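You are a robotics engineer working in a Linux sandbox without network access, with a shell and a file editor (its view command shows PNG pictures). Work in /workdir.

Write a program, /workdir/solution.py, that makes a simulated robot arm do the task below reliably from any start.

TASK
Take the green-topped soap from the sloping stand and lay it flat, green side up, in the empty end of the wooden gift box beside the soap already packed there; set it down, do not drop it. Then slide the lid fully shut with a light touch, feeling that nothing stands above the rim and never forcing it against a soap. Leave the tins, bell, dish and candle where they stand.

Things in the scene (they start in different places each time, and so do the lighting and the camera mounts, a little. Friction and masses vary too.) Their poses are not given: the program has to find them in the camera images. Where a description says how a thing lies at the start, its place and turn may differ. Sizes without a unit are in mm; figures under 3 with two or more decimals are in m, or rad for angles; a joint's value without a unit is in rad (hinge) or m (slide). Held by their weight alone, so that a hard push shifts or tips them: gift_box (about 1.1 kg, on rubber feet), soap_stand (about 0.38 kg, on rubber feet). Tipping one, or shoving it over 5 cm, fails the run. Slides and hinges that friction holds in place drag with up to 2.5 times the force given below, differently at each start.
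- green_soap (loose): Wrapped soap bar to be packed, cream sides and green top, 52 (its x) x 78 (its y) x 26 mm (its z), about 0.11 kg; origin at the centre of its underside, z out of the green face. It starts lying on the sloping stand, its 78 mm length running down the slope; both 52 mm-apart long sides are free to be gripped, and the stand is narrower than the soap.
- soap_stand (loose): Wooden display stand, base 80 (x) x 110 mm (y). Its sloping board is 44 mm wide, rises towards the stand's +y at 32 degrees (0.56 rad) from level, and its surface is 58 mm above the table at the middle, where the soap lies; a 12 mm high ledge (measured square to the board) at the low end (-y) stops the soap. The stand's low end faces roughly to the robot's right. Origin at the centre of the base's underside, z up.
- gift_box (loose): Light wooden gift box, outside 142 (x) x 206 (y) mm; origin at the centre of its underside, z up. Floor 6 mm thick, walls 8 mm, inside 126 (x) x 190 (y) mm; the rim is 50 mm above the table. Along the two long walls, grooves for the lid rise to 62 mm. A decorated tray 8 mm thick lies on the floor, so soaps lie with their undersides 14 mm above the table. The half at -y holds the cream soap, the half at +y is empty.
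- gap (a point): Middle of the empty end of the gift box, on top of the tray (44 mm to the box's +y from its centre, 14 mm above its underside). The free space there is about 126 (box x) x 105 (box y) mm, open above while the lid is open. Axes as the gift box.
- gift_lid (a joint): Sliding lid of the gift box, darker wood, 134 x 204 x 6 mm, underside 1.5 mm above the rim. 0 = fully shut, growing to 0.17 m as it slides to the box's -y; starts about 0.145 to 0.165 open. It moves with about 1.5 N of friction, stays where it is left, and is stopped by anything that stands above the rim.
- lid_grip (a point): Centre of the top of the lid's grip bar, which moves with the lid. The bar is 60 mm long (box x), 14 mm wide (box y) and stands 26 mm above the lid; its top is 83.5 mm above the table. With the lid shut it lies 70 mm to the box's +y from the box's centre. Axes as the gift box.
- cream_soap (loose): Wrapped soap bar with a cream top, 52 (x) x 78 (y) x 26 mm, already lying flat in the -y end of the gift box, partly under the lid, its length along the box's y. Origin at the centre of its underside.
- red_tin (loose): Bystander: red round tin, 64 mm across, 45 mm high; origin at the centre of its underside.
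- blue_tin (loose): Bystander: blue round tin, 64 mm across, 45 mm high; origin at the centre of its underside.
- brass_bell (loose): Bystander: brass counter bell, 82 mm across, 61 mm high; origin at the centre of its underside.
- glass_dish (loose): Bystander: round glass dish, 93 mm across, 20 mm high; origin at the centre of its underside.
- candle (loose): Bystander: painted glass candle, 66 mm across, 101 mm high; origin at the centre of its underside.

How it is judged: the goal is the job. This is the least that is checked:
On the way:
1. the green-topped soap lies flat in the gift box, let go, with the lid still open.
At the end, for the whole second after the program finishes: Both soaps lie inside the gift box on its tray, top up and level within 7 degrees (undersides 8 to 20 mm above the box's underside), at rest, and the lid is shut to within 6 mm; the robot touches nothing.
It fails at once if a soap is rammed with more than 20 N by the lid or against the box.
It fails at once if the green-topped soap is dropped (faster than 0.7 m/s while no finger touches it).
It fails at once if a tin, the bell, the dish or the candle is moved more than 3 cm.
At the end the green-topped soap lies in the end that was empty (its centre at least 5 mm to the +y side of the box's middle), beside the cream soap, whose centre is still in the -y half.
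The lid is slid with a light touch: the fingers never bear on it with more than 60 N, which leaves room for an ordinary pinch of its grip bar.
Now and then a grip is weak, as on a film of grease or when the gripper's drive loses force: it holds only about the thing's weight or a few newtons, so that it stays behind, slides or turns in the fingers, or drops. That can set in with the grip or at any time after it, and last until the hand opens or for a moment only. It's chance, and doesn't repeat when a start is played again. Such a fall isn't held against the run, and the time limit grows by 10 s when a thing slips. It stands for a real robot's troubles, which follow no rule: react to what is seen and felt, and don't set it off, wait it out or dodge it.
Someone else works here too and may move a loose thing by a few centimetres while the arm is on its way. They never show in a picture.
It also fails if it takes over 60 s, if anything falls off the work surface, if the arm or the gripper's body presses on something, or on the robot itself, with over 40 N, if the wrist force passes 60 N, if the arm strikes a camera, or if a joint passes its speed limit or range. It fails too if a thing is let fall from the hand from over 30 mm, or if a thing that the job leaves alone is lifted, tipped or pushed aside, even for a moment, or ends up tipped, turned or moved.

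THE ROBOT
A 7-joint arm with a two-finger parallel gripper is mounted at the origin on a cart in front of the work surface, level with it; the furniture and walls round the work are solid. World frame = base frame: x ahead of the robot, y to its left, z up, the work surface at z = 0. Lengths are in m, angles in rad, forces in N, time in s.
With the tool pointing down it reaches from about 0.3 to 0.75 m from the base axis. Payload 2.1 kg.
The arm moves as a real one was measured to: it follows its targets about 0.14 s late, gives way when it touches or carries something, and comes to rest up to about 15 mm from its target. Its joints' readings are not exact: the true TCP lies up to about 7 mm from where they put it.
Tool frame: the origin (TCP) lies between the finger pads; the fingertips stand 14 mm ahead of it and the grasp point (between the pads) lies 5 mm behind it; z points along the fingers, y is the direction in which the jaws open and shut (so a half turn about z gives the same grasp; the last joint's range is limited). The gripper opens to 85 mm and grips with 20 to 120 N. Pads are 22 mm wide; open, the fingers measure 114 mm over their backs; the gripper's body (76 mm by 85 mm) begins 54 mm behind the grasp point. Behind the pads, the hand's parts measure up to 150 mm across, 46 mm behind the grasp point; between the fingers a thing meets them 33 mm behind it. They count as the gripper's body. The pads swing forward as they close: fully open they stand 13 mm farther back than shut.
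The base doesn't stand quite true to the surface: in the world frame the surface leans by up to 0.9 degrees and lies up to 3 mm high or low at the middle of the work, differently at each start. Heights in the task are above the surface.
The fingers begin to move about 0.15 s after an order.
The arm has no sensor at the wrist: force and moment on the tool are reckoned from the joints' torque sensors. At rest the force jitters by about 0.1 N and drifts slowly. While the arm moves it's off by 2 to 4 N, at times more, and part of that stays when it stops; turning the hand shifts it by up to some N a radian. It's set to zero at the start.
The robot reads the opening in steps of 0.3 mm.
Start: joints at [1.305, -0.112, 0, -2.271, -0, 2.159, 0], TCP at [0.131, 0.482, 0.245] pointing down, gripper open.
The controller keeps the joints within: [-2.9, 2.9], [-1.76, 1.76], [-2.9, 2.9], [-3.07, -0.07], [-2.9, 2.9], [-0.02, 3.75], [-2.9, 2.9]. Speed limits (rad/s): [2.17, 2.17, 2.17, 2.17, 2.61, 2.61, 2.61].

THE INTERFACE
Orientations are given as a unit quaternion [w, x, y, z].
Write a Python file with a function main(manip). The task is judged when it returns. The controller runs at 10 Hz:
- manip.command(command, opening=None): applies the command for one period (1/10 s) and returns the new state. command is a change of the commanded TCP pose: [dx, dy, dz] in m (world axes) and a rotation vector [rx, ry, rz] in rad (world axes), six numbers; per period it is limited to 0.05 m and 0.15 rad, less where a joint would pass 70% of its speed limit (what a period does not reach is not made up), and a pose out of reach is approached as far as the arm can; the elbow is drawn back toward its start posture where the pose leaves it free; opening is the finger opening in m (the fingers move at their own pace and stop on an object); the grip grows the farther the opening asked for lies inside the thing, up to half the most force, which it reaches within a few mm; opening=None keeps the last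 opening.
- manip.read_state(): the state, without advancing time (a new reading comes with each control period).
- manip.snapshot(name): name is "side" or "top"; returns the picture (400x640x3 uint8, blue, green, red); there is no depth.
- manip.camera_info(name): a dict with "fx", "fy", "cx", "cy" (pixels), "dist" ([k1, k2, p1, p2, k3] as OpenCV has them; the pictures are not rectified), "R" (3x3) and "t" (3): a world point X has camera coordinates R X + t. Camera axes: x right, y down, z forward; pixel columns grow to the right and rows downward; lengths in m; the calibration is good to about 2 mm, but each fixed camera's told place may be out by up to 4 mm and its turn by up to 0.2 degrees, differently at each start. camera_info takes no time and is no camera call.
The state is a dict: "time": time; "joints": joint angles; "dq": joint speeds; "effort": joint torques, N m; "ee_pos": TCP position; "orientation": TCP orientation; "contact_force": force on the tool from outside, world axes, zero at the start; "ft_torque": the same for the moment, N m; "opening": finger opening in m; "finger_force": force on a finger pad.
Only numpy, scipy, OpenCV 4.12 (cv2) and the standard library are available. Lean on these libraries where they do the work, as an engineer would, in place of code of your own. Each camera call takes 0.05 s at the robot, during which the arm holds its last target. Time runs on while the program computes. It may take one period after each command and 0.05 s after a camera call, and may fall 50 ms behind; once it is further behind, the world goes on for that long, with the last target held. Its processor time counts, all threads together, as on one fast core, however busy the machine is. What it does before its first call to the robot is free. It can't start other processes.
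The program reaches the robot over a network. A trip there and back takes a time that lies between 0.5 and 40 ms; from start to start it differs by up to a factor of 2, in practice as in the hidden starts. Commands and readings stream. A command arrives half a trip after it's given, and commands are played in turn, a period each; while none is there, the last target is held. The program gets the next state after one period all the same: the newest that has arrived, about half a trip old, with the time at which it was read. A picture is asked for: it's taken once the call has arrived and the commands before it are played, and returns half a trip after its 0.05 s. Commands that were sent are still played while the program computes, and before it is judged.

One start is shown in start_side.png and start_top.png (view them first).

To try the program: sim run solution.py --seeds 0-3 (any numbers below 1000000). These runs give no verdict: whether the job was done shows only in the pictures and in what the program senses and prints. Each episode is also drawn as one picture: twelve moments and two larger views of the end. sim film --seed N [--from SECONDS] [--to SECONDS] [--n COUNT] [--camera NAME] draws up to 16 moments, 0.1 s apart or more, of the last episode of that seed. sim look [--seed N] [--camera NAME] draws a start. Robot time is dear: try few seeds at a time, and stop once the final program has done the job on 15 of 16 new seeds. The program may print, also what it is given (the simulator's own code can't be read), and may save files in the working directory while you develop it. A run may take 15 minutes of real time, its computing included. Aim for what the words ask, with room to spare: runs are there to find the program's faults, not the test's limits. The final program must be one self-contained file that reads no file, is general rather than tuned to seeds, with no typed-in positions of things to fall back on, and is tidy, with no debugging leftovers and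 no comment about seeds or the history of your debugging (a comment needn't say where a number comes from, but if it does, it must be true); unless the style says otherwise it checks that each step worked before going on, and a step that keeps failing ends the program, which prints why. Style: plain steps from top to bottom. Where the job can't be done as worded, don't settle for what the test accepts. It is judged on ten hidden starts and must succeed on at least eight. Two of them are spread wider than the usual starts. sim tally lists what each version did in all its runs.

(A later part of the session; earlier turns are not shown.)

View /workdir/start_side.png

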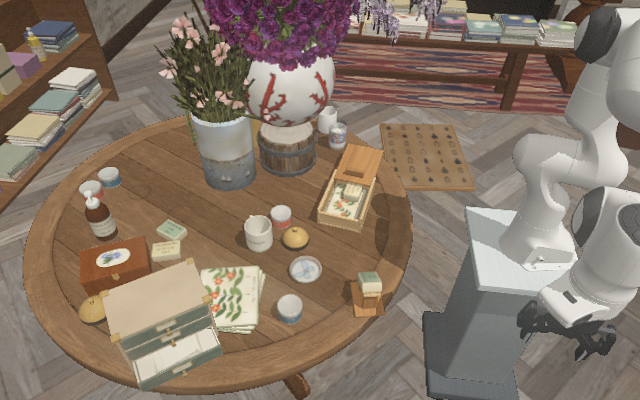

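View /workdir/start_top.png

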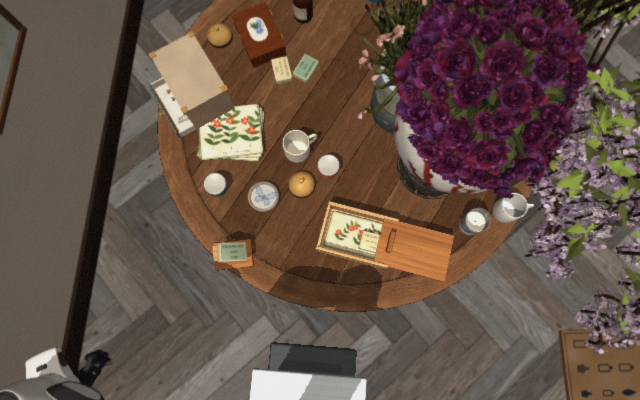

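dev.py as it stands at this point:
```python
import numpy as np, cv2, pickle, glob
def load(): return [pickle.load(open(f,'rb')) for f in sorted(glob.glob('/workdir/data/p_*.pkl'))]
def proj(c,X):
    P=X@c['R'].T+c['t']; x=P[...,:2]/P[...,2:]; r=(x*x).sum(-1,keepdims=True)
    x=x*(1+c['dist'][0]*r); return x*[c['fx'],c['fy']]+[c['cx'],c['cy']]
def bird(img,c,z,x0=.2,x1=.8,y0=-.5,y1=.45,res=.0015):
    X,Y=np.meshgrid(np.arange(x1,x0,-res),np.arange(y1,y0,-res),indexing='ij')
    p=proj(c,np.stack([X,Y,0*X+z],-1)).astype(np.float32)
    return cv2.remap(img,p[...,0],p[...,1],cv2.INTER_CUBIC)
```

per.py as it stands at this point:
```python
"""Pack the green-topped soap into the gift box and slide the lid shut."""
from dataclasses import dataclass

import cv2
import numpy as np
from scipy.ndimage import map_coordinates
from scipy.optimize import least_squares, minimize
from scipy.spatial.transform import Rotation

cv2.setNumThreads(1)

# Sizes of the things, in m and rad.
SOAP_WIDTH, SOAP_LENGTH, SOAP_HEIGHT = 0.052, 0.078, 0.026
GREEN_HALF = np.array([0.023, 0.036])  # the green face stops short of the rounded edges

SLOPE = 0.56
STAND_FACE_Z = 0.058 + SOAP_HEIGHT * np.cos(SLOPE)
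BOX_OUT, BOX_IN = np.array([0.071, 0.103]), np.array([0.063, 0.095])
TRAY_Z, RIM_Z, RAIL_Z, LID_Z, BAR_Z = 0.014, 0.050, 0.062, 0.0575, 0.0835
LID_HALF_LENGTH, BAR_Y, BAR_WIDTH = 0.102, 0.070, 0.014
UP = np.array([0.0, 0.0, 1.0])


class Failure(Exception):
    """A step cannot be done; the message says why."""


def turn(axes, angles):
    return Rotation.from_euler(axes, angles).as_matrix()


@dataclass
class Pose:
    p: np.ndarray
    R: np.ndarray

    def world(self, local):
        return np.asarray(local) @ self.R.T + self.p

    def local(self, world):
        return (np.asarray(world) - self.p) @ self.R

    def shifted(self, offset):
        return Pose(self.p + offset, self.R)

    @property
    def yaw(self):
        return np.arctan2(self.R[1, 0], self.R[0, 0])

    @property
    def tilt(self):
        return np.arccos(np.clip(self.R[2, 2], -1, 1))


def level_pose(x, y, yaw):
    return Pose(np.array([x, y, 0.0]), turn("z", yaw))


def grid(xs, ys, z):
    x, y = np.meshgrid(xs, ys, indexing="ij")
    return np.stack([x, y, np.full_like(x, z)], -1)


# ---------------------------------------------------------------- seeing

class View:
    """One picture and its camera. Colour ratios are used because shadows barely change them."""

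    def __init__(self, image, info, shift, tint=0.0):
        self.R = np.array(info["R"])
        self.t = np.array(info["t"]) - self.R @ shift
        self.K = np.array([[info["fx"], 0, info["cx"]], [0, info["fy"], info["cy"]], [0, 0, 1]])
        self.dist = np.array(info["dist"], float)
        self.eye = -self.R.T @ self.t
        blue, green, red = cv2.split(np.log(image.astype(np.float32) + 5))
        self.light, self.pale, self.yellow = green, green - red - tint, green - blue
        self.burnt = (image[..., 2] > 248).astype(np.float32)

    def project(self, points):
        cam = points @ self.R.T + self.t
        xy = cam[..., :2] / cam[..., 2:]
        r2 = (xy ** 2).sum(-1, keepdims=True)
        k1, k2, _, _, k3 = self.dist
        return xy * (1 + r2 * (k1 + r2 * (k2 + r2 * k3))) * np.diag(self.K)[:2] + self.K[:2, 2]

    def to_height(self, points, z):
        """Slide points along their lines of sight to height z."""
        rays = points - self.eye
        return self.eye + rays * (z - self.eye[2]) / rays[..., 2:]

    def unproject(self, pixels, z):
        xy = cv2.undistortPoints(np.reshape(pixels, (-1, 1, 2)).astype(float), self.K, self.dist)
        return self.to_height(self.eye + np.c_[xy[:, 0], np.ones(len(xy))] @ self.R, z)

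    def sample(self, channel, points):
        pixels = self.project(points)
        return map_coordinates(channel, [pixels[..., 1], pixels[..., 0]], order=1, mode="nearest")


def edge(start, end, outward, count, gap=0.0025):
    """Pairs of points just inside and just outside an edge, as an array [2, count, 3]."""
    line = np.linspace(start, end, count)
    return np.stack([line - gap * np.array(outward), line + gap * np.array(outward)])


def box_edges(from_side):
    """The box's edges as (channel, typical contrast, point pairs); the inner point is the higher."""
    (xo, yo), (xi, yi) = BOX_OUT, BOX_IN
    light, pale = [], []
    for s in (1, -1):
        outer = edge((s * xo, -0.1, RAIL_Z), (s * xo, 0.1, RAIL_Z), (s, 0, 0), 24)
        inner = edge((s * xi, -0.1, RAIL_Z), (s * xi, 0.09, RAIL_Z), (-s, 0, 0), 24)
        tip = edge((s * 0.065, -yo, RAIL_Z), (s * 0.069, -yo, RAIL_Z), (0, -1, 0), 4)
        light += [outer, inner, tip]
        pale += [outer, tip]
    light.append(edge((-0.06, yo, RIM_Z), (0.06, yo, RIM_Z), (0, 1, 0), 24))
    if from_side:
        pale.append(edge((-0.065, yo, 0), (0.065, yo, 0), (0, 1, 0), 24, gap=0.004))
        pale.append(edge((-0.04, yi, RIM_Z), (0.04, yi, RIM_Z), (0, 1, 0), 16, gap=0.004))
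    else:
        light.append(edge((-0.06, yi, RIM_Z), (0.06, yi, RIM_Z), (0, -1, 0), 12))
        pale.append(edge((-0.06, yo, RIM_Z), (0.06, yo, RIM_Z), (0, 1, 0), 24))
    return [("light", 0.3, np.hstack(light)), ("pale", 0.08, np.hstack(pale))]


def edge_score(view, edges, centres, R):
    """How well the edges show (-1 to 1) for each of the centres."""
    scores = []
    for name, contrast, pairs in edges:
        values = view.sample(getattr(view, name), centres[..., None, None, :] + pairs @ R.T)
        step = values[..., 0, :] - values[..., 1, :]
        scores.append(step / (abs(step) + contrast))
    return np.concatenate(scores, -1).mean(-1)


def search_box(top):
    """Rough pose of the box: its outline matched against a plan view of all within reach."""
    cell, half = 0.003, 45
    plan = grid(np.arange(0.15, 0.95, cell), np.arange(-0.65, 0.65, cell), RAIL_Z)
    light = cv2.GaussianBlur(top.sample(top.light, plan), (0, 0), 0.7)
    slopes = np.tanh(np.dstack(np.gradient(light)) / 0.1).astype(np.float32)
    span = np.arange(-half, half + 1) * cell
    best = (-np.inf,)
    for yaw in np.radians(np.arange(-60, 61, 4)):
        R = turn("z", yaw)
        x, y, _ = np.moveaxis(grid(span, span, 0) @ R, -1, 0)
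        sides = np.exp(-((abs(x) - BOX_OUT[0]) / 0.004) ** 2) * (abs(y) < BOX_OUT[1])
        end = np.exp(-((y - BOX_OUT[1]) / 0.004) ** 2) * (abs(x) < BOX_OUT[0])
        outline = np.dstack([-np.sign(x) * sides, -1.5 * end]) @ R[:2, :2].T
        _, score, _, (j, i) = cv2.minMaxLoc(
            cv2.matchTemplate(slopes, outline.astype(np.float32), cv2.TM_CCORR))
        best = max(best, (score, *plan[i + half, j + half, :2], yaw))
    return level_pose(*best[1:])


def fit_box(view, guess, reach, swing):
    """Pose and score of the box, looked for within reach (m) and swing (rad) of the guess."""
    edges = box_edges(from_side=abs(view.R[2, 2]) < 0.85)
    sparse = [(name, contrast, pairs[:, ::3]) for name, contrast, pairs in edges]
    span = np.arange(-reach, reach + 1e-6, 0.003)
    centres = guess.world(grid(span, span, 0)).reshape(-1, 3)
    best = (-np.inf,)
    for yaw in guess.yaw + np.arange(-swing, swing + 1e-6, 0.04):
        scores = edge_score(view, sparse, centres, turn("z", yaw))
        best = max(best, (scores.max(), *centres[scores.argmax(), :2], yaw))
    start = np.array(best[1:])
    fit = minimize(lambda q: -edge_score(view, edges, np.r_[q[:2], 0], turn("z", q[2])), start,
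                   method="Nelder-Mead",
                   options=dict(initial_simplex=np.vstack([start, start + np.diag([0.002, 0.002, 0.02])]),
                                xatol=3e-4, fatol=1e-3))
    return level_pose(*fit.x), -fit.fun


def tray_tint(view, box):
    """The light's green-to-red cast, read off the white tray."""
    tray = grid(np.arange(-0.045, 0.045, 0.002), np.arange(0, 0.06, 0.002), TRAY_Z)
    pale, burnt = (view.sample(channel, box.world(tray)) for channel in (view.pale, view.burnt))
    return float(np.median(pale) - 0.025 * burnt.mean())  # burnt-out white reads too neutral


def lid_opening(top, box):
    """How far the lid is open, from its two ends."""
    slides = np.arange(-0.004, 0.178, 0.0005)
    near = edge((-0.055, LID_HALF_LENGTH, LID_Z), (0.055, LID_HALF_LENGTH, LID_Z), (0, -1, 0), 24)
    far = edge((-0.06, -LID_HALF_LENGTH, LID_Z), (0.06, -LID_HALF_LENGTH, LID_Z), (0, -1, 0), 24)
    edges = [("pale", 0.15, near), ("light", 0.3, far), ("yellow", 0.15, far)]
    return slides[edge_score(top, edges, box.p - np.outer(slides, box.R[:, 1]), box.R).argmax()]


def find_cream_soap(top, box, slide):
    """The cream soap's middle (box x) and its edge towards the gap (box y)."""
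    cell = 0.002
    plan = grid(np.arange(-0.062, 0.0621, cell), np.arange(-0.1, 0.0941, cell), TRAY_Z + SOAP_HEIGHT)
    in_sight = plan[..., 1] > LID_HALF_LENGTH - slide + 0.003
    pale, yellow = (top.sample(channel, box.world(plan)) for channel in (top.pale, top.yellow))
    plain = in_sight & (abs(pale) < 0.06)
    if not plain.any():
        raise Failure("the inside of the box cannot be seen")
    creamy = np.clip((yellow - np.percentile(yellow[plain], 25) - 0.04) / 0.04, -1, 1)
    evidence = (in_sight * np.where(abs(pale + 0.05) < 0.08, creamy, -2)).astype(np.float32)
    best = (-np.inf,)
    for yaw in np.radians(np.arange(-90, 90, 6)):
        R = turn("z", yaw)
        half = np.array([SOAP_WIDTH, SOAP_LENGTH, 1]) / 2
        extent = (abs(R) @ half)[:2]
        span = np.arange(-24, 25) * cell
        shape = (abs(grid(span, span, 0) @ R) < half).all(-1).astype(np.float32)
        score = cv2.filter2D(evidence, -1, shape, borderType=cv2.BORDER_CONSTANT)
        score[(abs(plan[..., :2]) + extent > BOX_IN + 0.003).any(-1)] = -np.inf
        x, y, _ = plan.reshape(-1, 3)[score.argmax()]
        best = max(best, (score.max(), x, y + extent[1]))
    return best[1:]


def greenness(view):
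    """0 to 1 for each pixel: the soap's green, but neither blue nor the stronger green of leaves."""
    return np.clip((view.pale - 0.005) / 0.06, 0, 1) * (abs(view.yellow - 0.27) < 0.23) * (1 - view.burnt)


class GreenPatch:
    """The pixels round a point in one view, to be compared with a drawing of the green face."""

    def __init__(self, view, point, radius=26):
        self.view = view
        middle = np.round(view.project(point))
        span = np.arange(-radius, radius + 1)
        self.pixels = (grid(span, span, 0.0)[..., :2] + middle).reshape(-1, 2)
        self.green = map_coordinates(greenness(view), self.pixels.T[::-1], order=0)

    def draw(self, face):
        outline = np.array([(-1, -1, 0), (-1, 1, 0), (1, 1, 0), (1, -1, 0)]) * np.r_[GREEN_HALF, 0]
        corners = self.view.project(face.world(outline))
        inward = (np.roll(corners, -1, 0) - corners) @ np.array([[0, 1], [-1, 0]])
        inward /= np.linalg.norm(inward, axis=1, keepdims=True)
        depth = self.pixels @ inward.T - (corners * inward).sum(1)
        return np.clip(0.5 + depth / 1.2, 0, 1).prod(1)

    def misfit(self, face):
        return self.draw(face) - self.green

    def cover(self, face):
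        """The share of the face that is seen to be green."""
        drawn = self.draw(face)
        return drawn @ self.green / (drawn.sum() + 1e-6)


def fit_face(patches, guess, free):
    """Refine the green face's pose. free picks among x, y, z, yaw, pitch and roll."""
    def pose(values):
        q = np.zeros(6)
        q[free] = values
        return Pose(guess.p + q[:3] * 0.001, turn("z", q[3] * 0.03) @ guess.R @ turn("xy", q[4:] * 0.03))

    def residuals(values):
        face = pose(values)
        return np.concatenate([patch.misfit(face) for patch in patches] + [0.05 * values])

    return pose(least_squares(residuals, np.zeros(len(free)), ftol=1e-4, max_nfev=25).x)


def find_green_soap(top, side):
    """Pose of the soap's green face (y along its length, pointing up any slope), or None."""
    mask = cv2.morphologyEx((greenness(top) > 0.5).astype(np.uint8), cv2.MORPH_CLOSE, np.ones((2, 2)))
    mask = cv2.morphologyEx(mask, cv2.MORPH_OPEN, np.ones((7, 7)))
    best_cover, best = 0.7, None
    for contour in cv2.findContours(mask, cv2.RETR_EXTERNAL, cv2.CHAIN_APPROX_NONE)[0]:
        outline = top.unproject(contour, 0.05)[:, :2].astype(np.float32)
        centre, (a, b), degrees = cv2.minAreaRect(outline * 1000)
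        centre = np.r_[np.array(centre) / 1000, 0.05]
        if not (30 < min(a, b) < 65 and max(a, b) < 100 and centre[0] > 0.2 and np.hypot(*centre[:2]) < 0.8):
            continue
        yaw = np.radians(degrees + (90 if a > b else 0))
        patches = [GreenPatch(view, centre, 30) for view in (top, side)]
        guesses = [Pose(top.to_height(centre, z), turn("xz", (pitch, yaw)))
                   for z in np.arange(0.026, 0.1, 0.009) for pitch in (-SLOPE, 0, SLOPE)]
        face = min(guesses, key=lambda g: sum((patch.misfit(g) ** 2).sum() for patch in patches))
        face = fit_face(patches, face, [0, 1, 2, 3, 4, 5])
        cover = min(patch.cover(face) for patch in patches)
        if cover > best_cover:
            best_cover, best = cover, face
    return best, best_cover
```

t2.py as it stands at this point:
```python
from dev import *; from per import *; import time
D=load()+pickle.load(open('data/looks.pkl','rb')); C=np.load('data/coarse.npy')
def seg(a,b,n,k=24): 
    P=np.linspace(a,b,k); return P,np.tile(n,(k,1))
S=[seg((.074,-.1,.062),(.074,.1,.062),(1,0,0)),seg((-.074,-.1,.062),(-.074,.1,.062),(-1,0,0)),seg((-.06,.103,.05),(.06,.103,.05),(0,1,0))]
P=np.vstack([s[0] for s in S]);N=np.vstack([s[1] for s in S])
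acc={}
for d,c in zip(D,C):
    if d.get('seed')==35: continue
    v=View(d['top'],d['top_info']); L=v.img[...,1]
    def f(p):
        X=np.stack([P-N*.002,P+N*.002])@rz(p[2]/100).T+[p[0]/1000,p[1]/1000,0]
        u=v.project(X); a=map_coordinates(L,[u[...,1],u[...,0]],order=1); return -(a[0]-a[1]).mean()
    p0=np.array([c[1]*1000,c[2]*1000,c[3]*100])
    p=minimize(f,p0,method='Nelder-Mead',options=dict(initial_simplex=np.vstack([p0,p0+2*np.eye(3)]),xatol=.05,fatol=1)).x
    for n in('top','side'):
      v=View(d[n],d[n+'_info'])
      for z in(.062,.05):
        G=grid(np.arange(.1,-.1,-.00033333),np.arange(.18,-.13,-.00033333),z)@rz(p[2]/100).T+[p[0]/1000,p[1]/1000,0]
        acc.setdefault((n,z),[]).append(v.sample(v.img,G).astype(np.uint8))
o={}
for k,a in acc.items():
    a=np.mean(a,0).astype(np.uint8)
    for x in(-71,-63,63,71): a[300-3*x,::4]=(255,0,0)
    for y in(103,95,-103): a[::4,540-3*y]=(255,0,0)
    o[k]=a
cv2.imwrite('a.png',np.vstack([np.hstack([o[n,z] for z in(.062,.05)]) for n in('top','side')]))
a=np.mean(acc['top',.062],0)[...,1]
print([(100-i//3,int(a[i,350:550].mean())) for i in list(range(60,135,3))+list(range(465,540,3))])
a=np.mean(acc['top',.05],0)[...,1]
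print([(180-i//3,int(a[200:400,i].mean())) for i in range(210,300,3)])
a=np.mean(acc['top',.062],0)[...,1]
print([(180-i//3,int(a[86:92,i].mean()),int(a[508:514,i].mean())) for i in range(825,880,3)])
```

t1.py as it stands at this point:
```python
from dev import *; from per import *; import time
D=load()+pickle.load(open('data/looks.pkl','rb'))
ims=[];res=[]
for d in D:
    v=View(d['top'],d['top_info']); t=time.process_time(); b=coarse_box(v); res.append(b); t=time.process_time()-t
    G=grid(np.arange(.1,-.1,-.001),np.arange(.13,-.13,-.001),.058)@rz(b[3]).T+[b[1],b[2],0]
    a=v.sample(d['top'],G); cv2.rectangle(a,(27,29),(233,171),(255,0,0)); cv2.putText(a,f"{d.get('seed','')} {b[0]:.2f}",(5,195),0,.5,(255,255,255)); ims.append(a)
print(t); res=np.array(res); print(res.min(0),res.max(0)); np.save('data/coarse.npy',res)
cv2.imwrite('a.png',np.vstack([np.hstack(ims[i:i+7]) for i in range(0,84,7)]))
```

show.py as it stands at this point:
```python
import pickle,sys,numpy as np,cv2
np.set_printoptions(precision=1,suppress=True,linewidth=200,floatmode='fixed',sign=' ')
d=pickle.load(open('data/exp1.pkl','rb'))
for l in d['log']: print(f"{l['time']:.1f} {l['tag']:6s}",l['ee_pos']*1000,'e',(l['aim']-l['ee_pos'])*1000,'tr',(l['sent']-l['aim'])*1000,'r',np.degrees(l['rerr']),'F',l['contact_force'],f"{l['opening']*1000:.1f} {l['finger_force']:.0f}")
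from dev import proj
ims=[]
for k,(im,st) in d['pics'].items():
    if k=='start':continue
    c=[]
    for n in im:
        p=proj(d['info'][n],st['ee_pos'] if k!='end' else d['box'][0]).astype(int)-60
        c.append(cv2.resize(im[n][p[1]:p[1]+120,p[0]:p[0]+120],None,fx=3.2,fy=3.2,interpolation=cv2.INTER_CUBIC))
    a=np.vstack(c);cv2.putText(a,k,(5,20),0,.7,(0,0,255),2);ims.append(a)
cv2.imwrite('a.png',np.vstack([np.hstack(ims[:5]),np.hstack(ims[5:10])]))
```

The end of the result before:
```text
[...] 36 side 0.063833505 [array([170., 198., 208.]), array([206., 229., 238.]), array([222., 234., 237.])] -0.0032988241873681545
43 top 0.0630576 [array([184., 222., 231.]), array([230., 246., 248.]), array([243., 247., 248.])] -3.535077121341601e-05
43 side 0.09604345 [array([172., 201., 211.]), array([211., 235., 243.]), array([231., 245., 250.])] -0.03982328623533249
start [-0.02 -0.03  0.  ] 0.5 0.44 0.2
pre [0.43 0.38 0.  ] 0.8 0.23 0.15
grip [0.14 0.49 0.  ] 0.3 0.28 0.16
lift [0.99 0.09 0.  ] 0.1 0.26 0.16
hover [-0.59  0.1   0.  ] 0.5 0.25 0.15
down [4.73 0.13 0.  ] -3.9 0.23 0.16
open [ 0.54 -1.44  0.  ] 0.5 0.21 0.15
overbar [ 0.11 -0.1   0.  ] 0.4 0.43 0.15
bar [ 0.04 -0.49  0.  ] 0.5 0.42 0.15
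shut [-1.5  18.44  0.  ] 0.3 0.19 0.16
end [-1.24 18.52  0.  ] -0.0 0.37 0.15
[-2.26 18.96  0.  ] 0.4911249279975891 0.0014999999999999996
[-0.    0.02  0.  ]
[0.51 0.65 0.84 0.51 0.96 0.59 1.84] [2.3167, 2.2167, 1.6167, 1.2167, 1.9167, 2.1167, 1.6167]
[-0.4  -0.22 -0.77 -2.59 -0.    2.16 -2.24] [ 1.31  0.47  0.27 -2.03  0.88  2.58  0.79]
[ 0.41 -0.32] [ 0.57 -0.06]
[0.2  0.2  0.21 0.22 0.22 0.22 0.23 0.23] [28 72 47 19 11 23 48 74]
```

```bash
cd /workdir; cat > solution.py <<'E'
"""Pack the green-topped soap into the gift box and slide the lid shut.

The hand parks out of the cameras' way for a full look before and after each part of the job,
and the side camera checks once more just before every descent. See main() for the steps.
"""
from dataclasses import dataclass

import cv2
import numpy as np
from scipy.ndimage import map_coordinates
from scipy.optimize import least_squares, minimize
from scipy.spatial.transform import Rotation

# Sizes of the things, in m and rad.
SOAP_WIDTH, SOAP_LENGTH, SOAP_HEIGHT = 0.052, 0.078, 0.026
GREEN_HALF = np.array([0.023, 0.036])  # half the green face as it shows in the pictures
SLOPE = 0.56
STAND_FACE_Z = 0.058 + SOAP_HEIGHT * np.cos(SLOPE)
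BOX_OUT, BOX_IN = np.array([0.071, 0.103]), np.array([0.063, 0.095])  # half sizes
TRAY_Z, RIM_Z, RAIL_Z, LID_Z = 0.014, 0.050, 0.062, 0.0575
PACKED_FACE_Z = TRAY_Z + SOAP_HEIGHT
GAP_Y = 0.044
LID_HALF_LENGTH, BAR_Y, BAR_WIDTH = 0.102, 0.070, 0.014

# The hand and its moves.
PERIOD = 0.1
LAG = 2  # periods by which a reading trails its command
FINGERTIP, PAD_WIDTH = 0.014, 0.022
GRIP_DEPTH = 0.009  # TCP below the green face; the fingertips stay above the soap's underside
WIDE, NARROW, RELEASE, GRIP, PUSHING = 0.085, 0.070, 0.062, 0.030, 0.008  # openings
HOVER_Z, TRAVEL_Z = 0.10, 0.125
PARK = np.array([0.24, -0.28, 0.20])  # here the arm hides the work from neither camera
JAWS = np.array([[0, 1, 0], [1, 0, 0], [0, 0, -1.0]])  # pointing down, jaws along a thing's x
UP = np.array([0.0, 0.0, 1.0])

SHUT = 0.004  # the lid counts as shut when it is seen to be open by no more than this
TRIES = 4


class Failure(Exception):
    """The job cannot be finished; the message says why."""


class Retry(Exception):
    """A step went wrong, and a fresh look may put it right."""


# ---------------------------------------------------------------- geometry

def turn(axes, angles):
    return Rotation.from_euler(axes, angles).as_matrix()


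def turn_between(start, end):
    return Rotation.from_matrix(end @ start.T).as_rotvec()


def turned(R, rotvec):
    return Rotation.from_rotvec(rotvec).as_matrix() @ R


def grid(xs, ys, z):
    x, y = np.meshgrid(xs, ys, indexing="ij")
    return np.stack([x, y, np.full_like(x, z)], -1)


@dataclass
class Pose:
    p: np.ndarray
    R: np.ndarray

    def world(self, local):
        return np.asarray(local) @ self.R.T + self.p

    def local(self, world):
        return (np.asarray(world) - self.p) @ self.R

    def shifted(self, offset):
        return Pose(self.p + offset, self.R)

    @property
    def yaw(self):
        return np.arctan2(self.R[1, 0], self.R[0, 0])

    @property
    def tilt(self):
        return np.arccos(np.clip(self.R[2, 2], -1, 1))


def level_pose(x, y, yaw):
    return Pose(np.array([x, y, 0.0]), turn("z", yaw))


# ---------------------------------------------------------------- pictures

class View:
    """One picture and its camera. Colours are kept as ratios, which shadows barely change."""

    def __init__(self, image, info, shift, tint):
        self.R = np.array(info["R"])
        self.t = np.array(info["t"]) - self.R @ shift
        self.K = np.array([[info["fx"], 0, info["cx"]], [0, info["fy"], info["cy"]], [0, 0, 1]])
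        self.dist = np.array(info["dist"], float)
        self.eye = -self.R.T @ self.t
        blue, green, red = cv2.split(np.log(image.astype(np.float32) + 5))
        self.light, self.pale, self.yellow = green, green - red, green - blue
        self.burnt = (image[..., 2] > 225).astype(np.float32)
        self.black = (image.max(-1) < 65).astype(np.float32)
        # 0 to 1: the soap's green, but neither blue nor the stronger green of leaves.
        self.green = (np.clip((self.pale - tint - 0.005) / 0.05, 0, 1)
                      * (abs(self.yellow - 0.27) < 0.23) * (1 - self.burnt))

    def project(self, points):
        cam = points @ self.R.T + self.t
        xy = cam[..., :2] / cam[..., 2:]
        r2 = (xy ** 2).sum(-1, keepdims=True)
        k1, k2, _, _, k3 = self.dist
        return xy * (1 + r2 * (k1 + r2 * (k2 + r2 * k3))) * np.diag(self.K)[:2] + self.K[:2, 2]

    def to_height(self, points, z):
        """Slide points along their lines of sight to height z."""
        rays = points - self.eye
        return self.eye + rays * (z - self.eye[2]) / rays[..., 2:]

    def unproject(self, pixels, z):
        xy = cv2.undistortPoints(np.reshape(pixels, (-1, 1, 2)).astype(float), self.K, self.dist)
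        return self.to_height(self.eye + np.c_[xy[:, 0], np.ones(len(xy))] @ self.R, z)

    def sample(self, channel, points):
        pixels = self.project(points)
        return map_coordinates(channel, [pixels[..., 1], pixels[..., 0]], order=1, mode="nearest")


class Cameras:
    """Both cameras, shifted so that they agree on the box, with the light's colour cast known."""

    def __init__(self, manip):
        self.manip = manip
        self.shift = {"top": np.zeros(3), "side": np.zeros(3)}
        self.tint = {"top": 0.0, "side": 0.0}
        top, side = self.view("top"), self.view("side")
        from_top = find_box(top)
        from_side, _ = fit_box(side, from_top, reach=0.021, swing=0)
        apart = from_side.p - from_top.p
        side_share = np.array([0.5, 0.25, 0])  # the slanting side view confuses y with height
        self.shift = {"top": side_share * apart, "side": (side_share - 1) * apart}
        self.tint = {"top": tray_tint(top, from_top), "side": tray_tint(side, from_side)}

    def view(self, name):
        return View(self.manip.snapshot(name), self.manip.camera_info(name),
                    self.shift[name], self.tint[name])


# ---------------------------------------------------------------- seeing the box

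def edge(start, end, outward, count, gap=0.0025):
    """Pairs of points just inside and just outside an edge, as an array [2, count, 3]."""
    line = np.linspace(start, end, count)
    return np.stack([line - gap * np.array(outward), line + gap * np.array(outward)])


def box_edges(eye):
    """The edges seen from eye (box axes), as (channel, typical contrast, point pairs).

    The channel is higher at the first point of each pair.
    """
    (xo, yo), (xi, yi) = BOX_OUT, BOX_IN
    from_front = eye[1] > 0.5 * eye[2]
    light = [edge((-0.06, yo, RIM_Z), (0.06, yo, RIM_Z), (0, 1, 0), 24)]
    pale = []
    for s in (1, -1):
        outer = edge((s * xo, -0.1, RAIL_Z), (s * xo, 0.1, RAIL_Z), (s, 0, 0), 24)
        inner = edge((s * xi, -0.1, RAIL_Z), (s * xi, 0.09, RAIL_Z), (-s, 0, 0), 24)
        back_tip = edge((s * 0.065, -yo, RAIL_Z), (s * 0.069, -yo, RAIL_Z), (0, -1, 0), 4)
        front_tip = edge((s * 0.065, yo, RAIL_Z), (s * 0.069, yo, RAIL_Z), (0, 1, 0), 4)
        light += [outer, inner, back_tip, front_tip]
        pale += [outer, back_tip]
        if from_front and s * eye[0] > xo:
            pale.append(edge((s * xo, -0.03, 0), (s * xo, 0.1, 0), (s, 0, 0), 16))
        elif from_front:
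            pale.append(edge((s * xo, yo, 0.004), (s * xo, yo, RIM_Z), (s, 0, 0), 12))
    if from_front:
        pale.append(edge((-0.065, yo, 0), (0.065, yo, 0), (0, 1, 0), 24, gap=0.004))
        pale.append(edge((-0.04, yi, RIM_Z), (0.04, yi, RIM_Z), (0, 1, 0), 16, gap=0.004))
    else:
        light.append(edge((-0.06, yi, RIM_Z), (0.06, yi, RIM_Z), (0, -1, 0), 12))
        pale.append(edge((-0.06, yo, RIM_Z), (0.06, yo, RIM_Z), (0, 1, 0), 24))
    return [("light", 0.3, np.hstack(light)), ("pale", 0.08, np.hstack(pale))]


def edge_score(view, edges, centres, R):
    """How well the edges show (-1 to 1) for each of the centres."""
    scores = []
    for name, contrast, pairs in edges:
        values = view.sample(getattr(view, name), centres[..., None, None, :] + pairs @ R.T)
        step = values[..., 0, :] - values[..., 1, :]
        scores.append(step / (abs(step) + contrast))
    return np.concatenate(scores, -1).mean(-1)


def fit_box(view, guess, reach, swing):
    """Pose and score of the box, looked for within reach (m) and swing (rad) of the guess."""
    edges = box_edges(guess.local(view.eye))
    sparse = [(name, contrast, pairs[:, ::3]) for name, contrast, pairs in edges]
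    span = np.arange(-reach, reach + 1e-6, 0.003)
    centres = guess.world(grid(span, span, 0)).reshape(-1, 3)
    best = (-np.inf,)
    for yaw in guess.yaw + np.arange(-swing, swing + 1e-6, 0.04):
        scores = edge_score(view, sparse, centres, turn("z", yaw))
        best = max(best, (scores.max(), *centres[scores.argmax(), :2], yaw))
    simplex = np.array(best[1:]) + np.vstack([np.zeros(3), np.diag([0.002, 0.002, 0.02])])
    fit = minimize(lambda q: -edge_score(view, edges, np.r_[q[:2], 0], turn("z", q[2])),
                   simplex[0], method="Nelder-Mead",
                   options=dict(initial_simplex=simplex, xatol=3e-4, fatol=1e-3))
    return level_pose(*fit.x), -fit.fun


def find_box(top):
    """Match the open box's outline against a plan view of all within reach, then refine it."""
    cell, half = 0.003, 45
    plan = grid(np.arange(0.15, 0.95, cell), np.arange(-0.65, 0.65, cell), RAIL_Z)
    light = cv2.GaussianBlur(top.sample(top.light, plan), (0, 0), 0.7)
    slopes = np.tanh(np.dstack(np.gradient(light)) / 0.1).astype(np.float32)
    span = np.arange(-half, half + 1) * cell
    best = (-np.inf,)
    for yaw in np.radians(np.arange(-60, 61, 4)):
        R = turn("z", yaw)
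        x, y, _ = np.moveaxis(grid(span, span, 0) @ R, -1, 0)
        sides = np.exp(-((abs(x) - BOX_OUT[0]) / 0.004) ** 2) * (abs(y) < BOX_OUT[1])
        end = np.exp(-((y - BOX_OUT[1]) / 0.004) ** 2) * (abs(x) < BOX_OUT[0])
        outline = np.dstack([-np.sign(x) * sides, -1.5 * end]) @ R[:2, :2].T
        _, score, _, (j, i) = cv2.minMaxLoc(
            cv2.matchTemplate(slopes, outline.astype(np.float32), cv2.TM_CCORR))
        best = max(best, (score, *plan[i + half, j + half, :2], yaw))
    box, score = fit_box(top, level_pose(*best[1:]), reach=0.024, swing=0.04)
    if score < 0.3:
        raise Failure("the gift box cannot be seen")
    return box


def follow_box(view, box):
    """The box's new pose if it has clearly been moved, else the old one."""
    _, score_here = fit_box(view, box, reach=0, swing=0)
    moved, score = fit_box(view, box, reach=0.06, swing=0.32)
    if np.linalg.norm(moved.p - box.p) > 0.006 and score > 0.15:
        if score > score_here + 0.04 or np.linalg.norm(moved.p - box.p) < 0.012:
            return moved
    return box


def tray_tint(view, box):
    """The light's green-to-red cast, read off the white tray."""
    tray = box.world(grid(np.arange(-0.045, 0.045, 0.002), np.arange(0, 0.06, 0.002), TRAY_Z))
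    too_neutral = 0.035 * view.sample(view.burnt, tray).mean()  # burnt-out white hides the cast
    return np.median(view.sample(view.pale, tray)) - too_neutral


def lid_opening(top, box):
    """How far the lid is open, from its two ends."""
    slides = np.arange(-0.004, 0.178, 0.0005)
    near = edge((-0.055, LID_HALF_LENGTH, LID_Z), (0.055, LID_HALF_LENGTH, LID_Z), (0, -1, 0), 24)
    far = edge((-0.06, -LID_HALF_LENGTH, LID_Z), (0.06, -LID_HALF_LENGTH, LID_Z), (0, -1, 0), 24)
    edges = [("pale", 0.15, near), ("light", 0.3, far), ("yellow", 0.15, far)]
    return slides[edge_score(top, edges, box.p - np.outer(slides, box.R[:, 1]), box.R).argmax()]


# ---------------------------------------------------------------- seeing the soaps

def find_cream_soap(top, box, slide):
    """The cream soap's middle (box x) and its edge towards the gap (box y).

    It is a little yellower than the tray and has none of the tray's leaves or flowers.
    """
    cell = 0.002
    plan = grid(np.arange(-0.062, 0.0621, cell), np.arange(-0.1, 0.0941, cell), PACKED_FACE_Z)
    in_sight = plan[..., 1] > LID_HALF_LENGTH - slide + 0.003
    pale, yellow = (top.sample(channel, box.world(plan)) for channel in (top.pale, top.yellow))
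    pale -= np.percentile(pale[in_sight], 65)
    tray_yellow = np.percentile(yellow[in_sight & (abs(pale) < 0.06)], 25)
    creamy = np.clip((yellow - tray_yellow - 0.04) / 0.04, -1, 1)
    evidence = (in_sight * np.where(abs(pale + 0.05) < 0.08, creamy, -2)).astype(np.float32)
    half = np.array([SOAP_WIDTH, SOAP_LENGTH, SOAP_HEIGHT]) / 2
    span = np.arange(-24, 25) * cell
    best = (-np.inf,)
    for yaw in np.radians(np.arange(-90, 90, 6)):
        R = turn("z", yaw)
        extent = (abs(R) @ half)[:2]
        shape = (abs(grid(span, span, 0) @ R) < half).all(-1).astype(np.float32)
        score = cv2.filter2D(evidence, -1, shape, borderType=cv2.BORDER_CONSTANT)
        score[(abs(plan[..., :2]) + extent > BOX_IN + 0.003).any(-1)] = -np.inf
        x, y, _ = plan.reshape(-1, 3)[score.argmax()]
        best = max(best, (score.max(), x, y + extent[1]))
    return best[1:]


class GreenPatch:
    """The pixels round a point in one view, to be compared with a drawing of the green face.

    Pixels that may show the box's end wall or the black fingers in front of it can be left out.
    """

    def __init__(self, view, point, radius=28, box=None, in_hand=False):
        self.view = view
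        span = np.arange(-radius, radius + 1.0)
        pixels = (grid(span, span, 0)[..., :2] + np.round(view.project(point))).reshape(-1, 2)
        if box is not None and (abs(box.local(point)[:2]) < BOX_IN).all():
            pixels = pixels[box.local(view.unproject(pixels, RIM_Z))[:, 1] < BOX_IN[1] - 0.002]
        if in_hand:
            pixels = pixels[map_coordinates(view.black, pixels.T[::-1], order=0) == 0]
        self.pixels = pixels
        self.green = map_coordinates(view.green, pixels.T[::-1], order=0)

    def draw(self, face):
        outline = np.array([(-1, -1, 0), (-1, 1, 0), (1, 1, 0), (1, -1, 0)]) * np.r_[GREEN_HALF, 0]
        corners = self.view.project(face.world(outline))
        inward = (np.roll(corners, -1, 0) - corners) @ np.array([[0, 1], [-1, 0]])
        inward /= np.linalg.norm(inward, axis=1, keepdims=True)
        depth = self.pixels @ inward.T - (corners * inward).sum(1)
        return np.clip(0.5 + depth / 1.2, 0, 1).prod(1)

    def misfit(self, face):
        return self.draw(face) - self.green

    def cover(self, face):
        """The share of the face that is seen to be green."""
        drawn = self.draw(face)
        return drawn @ self.green / (drawn.sum() + 1)


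X, Y, Z, YAW, PITCH, ROLL = range(6)


def fit_face(patches, guesses, free):
    """The green face's pose: the best of the guesses, refined in the free coordinates."""
    guess = min(guesses, key=lambda g: sum((patch.misfit(g) ** 2).sum() for patch in patches))

    def pose(values):
        q = np.zeros(6)
        q[free] = values
        q *= [0.001] * 3 + [0.03] * 3
        return Pose(guess.p + q[:3], turn("z", q[YAW]) @ guess.R @ turn("xy", q[PITCH:]))

    def residuals(values):
        return np.concatenate([patch.misfit(pose(values)) for patch in patches] + [0.05 * values])

    return pose(least_squares(residuals, np.zeros(len(free)), ftol=1e-4, max_nfev=25).x)


def find_green_soap(top, side, box):
    """Pose of the soap's green face (origin at its middle, axes as the soap), or None."""
    mask = cv2.morphologyEx((top.green > 0.5).astype(np.uint8), cv2.MORPH_CLOSE, np.ones((2, 2)))
    mask = cv2.morphologyEx(mask, cv2.MORPH_OPEN, np.ones((7, 7)))
    best_cover, best = 0.6, None
    for contour in cv2.findContours(mask, cv2.RETR_EXTERNAL, cv2.CHAIN_APPROX_NONE)[0]:
        outline_mm = 1000 * top.unproject(contour, RIM_Z)[:, :2]
        centre_mm, sizes_mm, degrees = cv2.minAreaRect(outline_mm.astype(np.float32))
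        centre = np.r_[np.array(centre_mm) / 1000, RIM_Z]
        soap_sized = 30 < min(sizes_mm) < 65 and max(sizes_mm) < 100
        if not soap_sized or centre[0] < 0.2 or np.hypot(*centre[:2]) > 0.8:
            continue
        yaw = np.radians(degrees + (90 if sizes_mm[0] > sizes_mm[1] else 0))
        patches = [GreenPatch(top, centre), GreenPatch(side, centre, box=box)]
        guesses = [Pose(top.to_height(centre, z), turn("xz", (pitch, yaw)))
                   for z in np.arange(SOAP_HEIGHT, 0.1, 0.009) for pitch in (-SLOPE, 0, SLOPE)]
        face = fit_face(patches, guesses, [X, Y, Z, YAW, PITCH, ROLL])
        # On the stand, or lying flat, the tilt is known better than it can be seen.
        on_stand = abs(face.p[2] - STAND_FACE_Z) < 0.015 and abs(face.tilt - SLOPE) < 0.2
        if on_stand or face.tilt < 0.18:
            pitch = np.sign(face.R[2, 1]) * SLOPE if on_stand else 0
            face = fit_face(patches, [Pose(face.p, turn("xz", (pitch, face.yaw)))], [X, Y, Z, YAW])
        cover = min(patch.cover(face) for patch in patches)
        if cover > best_cover:
            best_cover, best = cover, face
    return best


def follow_green_soap(side, face, box):
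    """The face's new pose if it has been moved, else the old one."""
    patch = GreenPatch(side, face.p, radius=36, box=box)
    span = np.arange(-0.06, 0.061, 0.01)
    guesses = [face.shifted(offset) for offset in grid(span, span, 0).reshape(-1, 3)]
    seen = fit_face([patch], guesses, [X, Y, YAW])
    if patch.cover(seen) < 0.5:
        raise Retry("the green soap is no longer where it was seen")
    return seen if np.linalg.norm(seen.p - face.p) > 0.005 else face


def soap_in_hand(side, hand):
    """Where the held soap's face is seen, as a level offset from where the joints put it."""
    face = Pose(hand.world((0, 0, -GRIP_DEPTH)), hand.R @ JAWS.T)
    patch = GreenPatch(side, face.p, in_hand=True)
    guesses = [face.shifted(offset) for offset in grid(*[np.arange(-0.01, 0.011, 0.005)] * 2, 0).reshape(-1, 3)]
    seen = fit_face([patch], guesses, [X, Y])
    print("in hand", (seen.p - face.p).round(4), round(patch.cover(seen), 2))
    return seen.p - face.p if patch.cover(seen) > 0.5 else np.zeros(3)


# ---------------------------------------------------------------- moving

class Arm:
    """Moves the TCP to where it is aimed: what the arm sags is added to the command."""

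    def __init__(self, manip):
        self.manip = manip
        self.state = manip.read_state()
        self.aim = self.pose
        self.sent = [self.pose] * (LAG + 1)
        self.sag = np.zeros(6)

    @property
    def pose(self):
        R = Rotation.from_quat(self.state["orientation"], scalar_first=True).as_matrix()
        return Pose(np.array(self.state["ee_pos"]), R)

    def step(self, aim, opening=None, gain=0.0, yielding=np.zeros(3)):
        """One period. gain is how fast the sag is learned, in all directions but `yielding`."""
        due, now = self.sent[0], self.pose
        change = np.r_[due.p - now.p, turn_between(now.R, due.R)] - self.sag
        change[:3] -= yielding * (change[:3] @ yielding)
        self.sag += gain * change
        target, last = Pose(aim.p + self.sag[:3], turned(aim.R, self.sag[3:])), self.sent[-1]
        self.state = self.manip.command(np.r_[target.p - last.p, turn_between(last.R, target.R)], opening)
        self.aim, self.sent = aim, self.sent[1:] + [target]

    def wait(self, seconds, opening=None):
        for _ in range(round(seconds / PERIOD)):
            self.step(self.aim, opening)

    def move(self, goal, speed=0.3, opening=None):
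        """Go in a straight line through free space, starting and stopping smoothly."""
        start = self.aim
        twist = turn_between(start.R, goal.R)
        swing = abs(np.arctan2(goal.p[1], goal.p[0]) - np.arctan2(start.p[1], start.p[0]))
        seconds = np.pi / 2 * max(np.linalg.norm(goal.p - start.p) / speed,
                                  (np.linalg.norm(twist) + swing) / 1.4, 0.3)
        for phase in np.linspace(0, np.pi, int(np.ceil(seconds / PERIOD)) + 1)[1:]:
            share = (1 - np.cos(phase)) / 2
            self.step(Pose(start.p + share * (goal.p - start.p), turned(start.R, share * twist)),
                      opening, gain=0.2)

    def settle(self):
        """Stay until the TCP rests on its aim."""
        for _ in range(12):
            before = self.pose.p
            self.step(self.aim, gain=0.4)
            if max(np.linalg.norm(self.aim.p - self.pose.p) / 2, np.linalg.norm(before - self.pose.p)) < 0.001:
                return
        if np.linalg.norm(self.aim.p - self.pose.p) > 0.008:
            raise Retry("the hand does not get to where it is sent")

    def rise(self, z, speed=0.15):
        if self.aim.p[2] < z:
            self.move(self.aim.shifted(UP * (z - self.aim.p[2])), speed)

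    def feel(self, direction, distance, speed, run_in=0.0, limit=7.0):
        """Creep along direction until something stops the hand; returns the distance left.

        A stop is a stall together with a small rise in force, or a rise of `limit` newtons.
        Stalls within the first run_in metres are taken for a load that is starting to move.
        """
        start, pace = self.aim, speed * PERIOD
        gone, push = [], []
        for count in range(1, int((distance + 0.025) / pace)):
            gone.append((self.pose.p - start.p) @ direction)
            push.append(-np.array(self.state["contact_force"]) @ direction)
            if gone[-1] + LAG * pace >= distance:
                self.sag[:3] += direction * ((count - 1) * pace - distance)
                self.aim = start.shifted(direction * distance)
                self.wait(LAG * PERIOD)
                return 0.0
            if count > 4 and gone[-1] > run_in - 0.005:
                stalled = gone[-1] - gone[-3] < pace
                if stalled and np.mean(push[-2:]) - np.median(push[-10:-3]) > 2.0:
                    break
            if push[-1] - push[0] > limit:
                break
            self.step(start.shifted(direction * count * pace), gain=0.2, yielding=direction)
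        self.step(start.shifted(direction * (gone[-1] + 0.002)))
        return distance - gone[-1]

    @property
    def holds_soap(self):
        return abs(self.state["opening"] - SOAP_WIDTH) < 0.008


def hand_over(thing, point, lean=0.0):
    """Hand pose at a point of a thing, jaws along its x, the half turn suiting the last joint."""
    p = thing.world(point)
    R = thing.R @ turn("y", -lean) @ JAWS
    heading = np.arctan2(p[1], p[0]) + np.radians(60)
    if R[:2, 0] @ (np.cos(heading), np.sin(heading)) < 0:
        R = R @ turn("z", np.pi)
    return Pose(p, R)


def park(arm):
    arm.rise(TRAVEL_Z)
    arm.move(Pose(PARK, turn("z", -0.3) @ JAWS), speed=0.4)
    arm.wait(LAG * PERIOD)


# ---------------------------------------------------------------- the steps of the job

@dataclass
class Scene:
    box: Pose
    slide: float
    face: Pose | None  # the green soap's
    cream_x: float
    cream_edge: float

    @property
    def soap_in_box(self):
        return (abs(self.box.local(self.face.p)[:2]) < BOX_OUT).all()

    @property
    def packed(self):
        _, y, z = self.box.local(self.face.p)
        return self.soap_in_box and y > 0.015 and self.face.tilt < 0.1 and z < PACKED_FACE_Z + 0.009

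    @property
    def gap_blocked(self):
        return not self.soap_in_box and BOX_IN[1] - self.cream_edge < SOAP_LENGTH + 0.014


def survey(cameras):
    top, side = cameras.view("top"), cameras.view("side")
    box = find_box(top)
    slide = lid_opening(top, box)
    if slide < 0.12:
        raise Failure(f"the lid is only {slide * 1000:.0f} mm open")
    face = find_green_soap(top, side, box)
    if face is None:
        raise Failure("the green soap cannot be seen lying green side up within reach")
    scene = Scene(box, slide, face, *find_cream_soap(top, box, slide))
    print("survey", box.p.round(3), round(box.yaw, 2), slide.round(4), box.local(face.p).round(4), face.p.round(3), round(face.yaw, 2), round(face.tilt, 2), round(scene.cream_edge, 3))
    return scene


def hover_over_box(arm, cameras, box, point, opening=None, lean=0.0):
    """Bring the hand above a point of the box, following the box if it is moved meanwhile."""
    for _ in range(TRIES):
        arm.move(hand_over(box, point, lean), opening=opening)
        arm.settle()
        side = cameras.view("side")
        seen = follow_box(side, box)
        if seen is box:
            return box, side
        print("The box has been moved; following it.", box.local(seen.p).round(4), seen.yaw - box.yaw)
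        box = seen
    raise Retry("the box does not stay put")


def push_cream_soap_back(arm, cameras, scene):
    """Slide the cream soap back into its own end with the fingertips."""
    x, y = np.clip(scene.cream_x, -0.02, 0.02), (scene.cream_edge + BOX_IN[1]) / 2
    box, _ = hover_over_box(arm, cameras, scene.box, (x, y, HOVER_Z), opening=PUSHING)
    if arm.feel(-UP, HOVER_Z - (TRAY_Z + 0.010 + FINGERTIP), speed=0.04) > 0.008:
        raise Retry("the fingers met something on the way into the box")
    arm.feel(-box.R[:, 1], y - PAD_WIDTH / 2 + 0.010, speed=0.03, limit=5.0)
    arm.move(arm.aim.shifted(box.R[:, 1] * 0.008))


def pick_up(arm, cameras, scene):
    """Grip the green soap by its long sides, square to its face, and lift it."""
    face = scene.face
    standoff = max(0.07, TRAVEL_Z - face.p[2])
    for _ in range(TRIES):
        arm.move(hand_over(face, (0, 0, standoff)), speed=0.35, opening=NARROW if scene.soap_in_box else WIDE)
        arm.settle()
        seen = follow_green_soap(cameras.view("side"), face, scene.box)
        if seen is face:
            break
        print("The green soap has been moved; following it.", (seen.p - face.p).round(4), seen.yaw - face.yaw)
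        face = seen
    else:
        raise Retry("the green soap does not stay put")

    if arm.feel(-face.R[:, 2], standoff + GRIP_DEPTH, speed=0.05) > 0.008:
        arm.move(hand_over(face, (0, 0, standoff)), speed=0.15)
        raise Retry("the fingers met something on the way to the soap")
    arm.wait(0.7, opening=GRIP)
    if not arm.holds_soap:
        arm.wait(0.5, opening=NARROW)
        raise Retry("the fingers did not close on the soap")
    arm.rise(TRAVEL_Z - 0.01, speed=0.12)
    if not arm.holds_soap:
        raise Retry("the soap slipped out as it was lifted")


def set_down(arm, cameras, scene):
    """Carry the soap over the gap, lower it until the tray is felt, and let go."""
    y = max(GAP_Y, (scene.cream_edge + BOX_IN[1]) / 2)
    box, side = hover_over_box(arm, cameras, scene.box, (0, y, HOVER_Z))
    if not arm.holds_soap:
        raise Retry("the soap slipped out on the way")
    across = np.clip(soap_in_hand(side, arm.pose) @ box.R[:, 0], -0.012, 0.012)

    resting_z = PACKED_FACE_Z - GRIP_DEPTH
    for along in (0, -0.008, 0.008):
        arm.move(hand_over(box, (-across, y + along, HOVER_Z - 0.008)), speed=0.1)
        arm.settle()
        left = arm.feel(-UP, arm.aim.p[2] - resting_z + 0.014, speed=0.025)
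        print("touch", round(arm.pose.p[2] - resting_z, 4), left)
        if not arm.holds_soap:
            raise Retry("the soap slipped out as it was lowered")
        if arm.pose.p[2] < resting_z + 0.018:
            break
        print("The soap touched down too high; trying beside that spot.")
        arm.rise(HOVER_Z - 0.008, speed=0.1)
    arm.wait(0.2)
    arm.wait(0.5, opening=RELEASE)
    arm.rise(arm.aim.p[2] + 0.03, speed=0.06)


def slide_lid(arm, cameras, box, slide):
    """Push the grip bar with shut fingers until the lid is felt to stop."""
    clearance = 0.016
    y = BAR_Y - slide - BAR_WIDTH / 2 - clearance - PAD_WIDTH / 2
    # Leaning towards the robot keeps the wrist away from what stands beyond the box.
    box, _ = hover_over_box(arm, cameras, box, (0, y, TRAVEL_Z), opening=PUSHING, lean=0.2)
    if arm.feel(-UP, TRAVEL_Z - (LID_Z + 0.012 + FINGERTIP), speed=0.05) > 0.010:
        raise Retry("the fingers met something on the way down behind the grip bar")
    left = arm.feel(box.R[:, 1], clearance + slide + 0.014, speed=0.03, run_in=clearance + 0.02)
    print("lid left", left)
    arm.move(arm.aim.shifted(-box.R[:, 1] * 0.008))
    return box


def pack_soap(arm, cameras):
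    """Work until the green soap is seen lying flat in the empty end; returns that scene."""
    scene = survey(cameras)
    for _ in range(TRIES):
        try:
            if scene.gap_blocked:
                print("The cream soap lies in the way; sliding it back into its own end.")
                push_cream_soap_back(arm, cameras, scene)
            else:
                pick_up(arm, cameras, scene)
                set_down(arm, cameras, scene)
        except Retry as trouble:
            print(f"Looking again: {trouble}.")
        park(arm)
        scene = survey(cameras)
        if scene.packed:
            return scene
    raise Failure(f"the green soap is not lying flat in the box after {TRIES} tries")


def shut_lid(arm, cameras, box, slide):
    """Push the lid until it is seen to be shut."""
    for _ in range(TRIES - 1):
        try:
            box = slide_lid(arm, cameras, box, slide)
        except Retry as trouble:
            print(f"Looking again: {trouble}.")
        park(arm)
        top = cameras.view("top")
        old=box
        box, _ = fit_box(top, box, reach=0.045, swing=0.2)
        slide = lid_opening(top, box)
        print("lid", slide, old.local(box.p).round(4), _)
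        if slide <= SHUT:
            return
    raise Failure(f"the lid stops {slide * 1000:.0f} mm short and will not be forced")


def main(manip):
    cv2.setNumThreads(1)
    arm = Arm(manip)
    try:
        cameras = Cameras(manip)
        scene = pack_soap(arm, cameras)
        shut_lid(arm, cameras, scene.box, scene.slide)
        print("Done: the soap is packed and the lid is shut.")
    except Failure as reason:
        print(f"Stopped: {reason}.")
E
cat > t10.py <<'E'
from dev import load; import pickle,time,io,contextlib
from solution import *
class M:
    def __init__(s,d): s.d=d
    def snapshot(s,n): return s.d[n]
    def camera_info(s,n): return s.d[n+'_info']
D=load()+pickle.load(open('data/looks.pkl','rb'));cv2.setNumThreads(1);o=[]
for i,d in enumerate(D):
    t=time.process_time()
    try:
        with contextlib.redirect_stdout(io.StringIO()): c=Cameras(M(d)); s=survey(c)
    except Failure as e: print(i,e); continue
    t=time.process_time()-t
    S=c.view('side'); cov=GreenPatch(S,s.face.p).cover(s.face)
    off=np.array([.03,-.025,0]); b2=follow_box(S,level_pose(*(s.box.p+off)[:2],s.box.yaw+.15)); f2=follow_green_soap(S,Pose(s.face.p+off,turn('z',.2)@s.face.R),s.box)
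    o.append([i,t,s.slide*1000,s.cream_edge*1000,s.face.tilt,s.face.p[2]*1000,cov,follow_box(S,s.box) is s.box,follow_green_soap(S,s.face,s.box) is s.face,*(b2.p-s.box.p)[:2]*1000,b2.yaw-s.box.yaw,*(f2.p-s.face.p)[:2]*1000,f2.yaw-s.face.yaw])
np.set_printoptions(precision=2,suppress=True,linewidth=200);o=np.array(o);print(np.percentile(o,[0,5,50,95,100],axis=0)); print(o[(o[:,3]>-3)|(o[:,6]<.8)|(o[:,7]*o[:,8]==0)])
E
OMP_NUM_THREADS=1 python3 t10.py
cat > rec.txt <<'E'


_main = main
def main(manip):
    import pickle, time, sys
    log, pics = [], []
    class Rec:
        def __getattr__(s, k): return getattr(manip, k)
        def command(s, c, opening=None):
            st = manip.command(c, opening); f = sys._getframe(1); arm = f.f_locals['self']
            names = []
            while f and len(names) < 4: names.append(f.f_code.co_name); f = f.f_back
            log.append(dict(st, tag='<'.join(names[1:3]), aim=sys._getframe(1).f_locals['aim'].p, sag=arm.sag.copy())); return st
        def snapshot(s, n):
            im = manip.snapshot(n); pics.append((n, im, manip.read_state())); return im
    try: _main(Rec())
    finally:
        k = time.time_ns() % 10**9; print('log', k)
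        pickle.dump(dict(log=log, pics=pics, info={n: manip.camera_info(n) for n in ('top', 'side')}), open(f'/workdir/data/r_{k}.pkl', 'wb'))
E
cat > show.py <<'E'
import pickle,sys,numpy as np,cv2
from dev import proj
np.set_printoptions(precision=1,suppress=True,linewidth=200,floatmode='fixed',sign=' ')
d=pickle.load(open(f'data/r_{sys.argv[1]}.pkl','rb')); a,b=map(float,sys.argv[2:4])
for l in d['log']:
    if a<=l['time']<=b: print(f"{l['time']:.1f} {l['tag'][:16]:16s}",l['ee_pos']*1000,'e',(l['aim']-l['ee_pos'])*1000,'F',l['contact_force'],f"{l['opening']*1000:.1f} {l['finger_force']:.0f}")
ims=[]
for n,im,st in d['pics'][2:]:
    x=im[140:320,190:480] if n=='top' else im[140:320,200:490]
    x=cv2.resize(x,None,fx=2,fy=2,interpolation=cv2.INTER_CUBIC);cv2.putText(x,f"{st['time']:.1f}",(5,20),0,.7,(0,0,255),2);ims.append(x)
while len(ims)%3: ims.append(0*x)
cv2.imwrite('a.png',np.vstack([np.hstack(ims[i:i+3]) for i in range(0,len(ims),3)]))
E
```

```text
52 the green soap cannot be seen lying green side up within reach
64 the green soap cannot be seen lying green side up within reach
79 the green soap cannot be seen lying green side up within reach
[[  0.     0.64 141.   -14.07   0.56  72.41   0.79   1.     0.    -0.27  -0.17  -0.01  -7.83  -1.47  -6.24]
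 [  4.     0.66 143.5  -13.     0.56  75.8    0.85   1.     1.    -0.15  -0.12  -0.    -3.95  -0.16  -0.04]
 [ 40.     0.71 155.5   -9.22   0.56  80.32   0.95   1.     1.     0.     0.     0.01  -0.99   0.11   0.02]
 [ 78.     1.09 166.    -2.39   0.56  86.1    0.98   1.     1.     0.22   0.11   0.02   0.91   0.32   0.07]
 [ 83.     1.13 174.5   25.5    0.56  87.53   0.99   1.     1.     0.45   0.21   0.02   1.44   0.75   0.1 ]]
[[  9.     1.04 144.5   -2.46   0.56  79.63   0.93   1.     1.     0.01   0.     0.    -2.41   0.32  -0.01]
 [ 10.     1.07 155.    21.93   0.56  83.98   0.95   1.     1.    -0.07  -0.03   0.01  -0.46   0.1    0.03]
 [ 15.     1.09 155.5   -2.39   0.56  81.96   0.86   1.     1.     0.05   0.07   0.02  -3.72   0.2    0.03]
 [ 16.     0.69 148.5   -2.46   0.56  80.75   0.94   1.     1.     0.13   0.02   0.    -1.69   0.3    0.02]
 [ 29.     0.76 164.    25.5    0.56  82.37   0.92   1.     1.    -0.02  -0.13   0.01  -0.72   0.11   0.07]
 [ 38.     0.67 161.    -8.5    0.56  83.9    0.79   1.     0.    -0.03  -0.01   0.02  -7.83   0.32   0.03]
 [ 53.     0.72 164.   -10.5    0.56  80.61   0.86   1.     0.    -0.05   0.1    0.02  -7.38  -1.47   0.1 ]
 [ 65.     0.68 159.5   -1.22   0.56  74.     0.98   1.     1.     0.05   0.01   0.01  -0.72   0.01   0.04]
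 [ 71.     0.73 153.    -8.46   0.56  86.25   0.87   1.     0.    -0.04  -0.     0.02  -6.92  -0.42  -0.01]
 [ 72.     1.03 156.    25.5    0.56  80.17   0.96   1.     1.    -0.02  -0.    -0.    -0.94   0.15  -6.24]]
```

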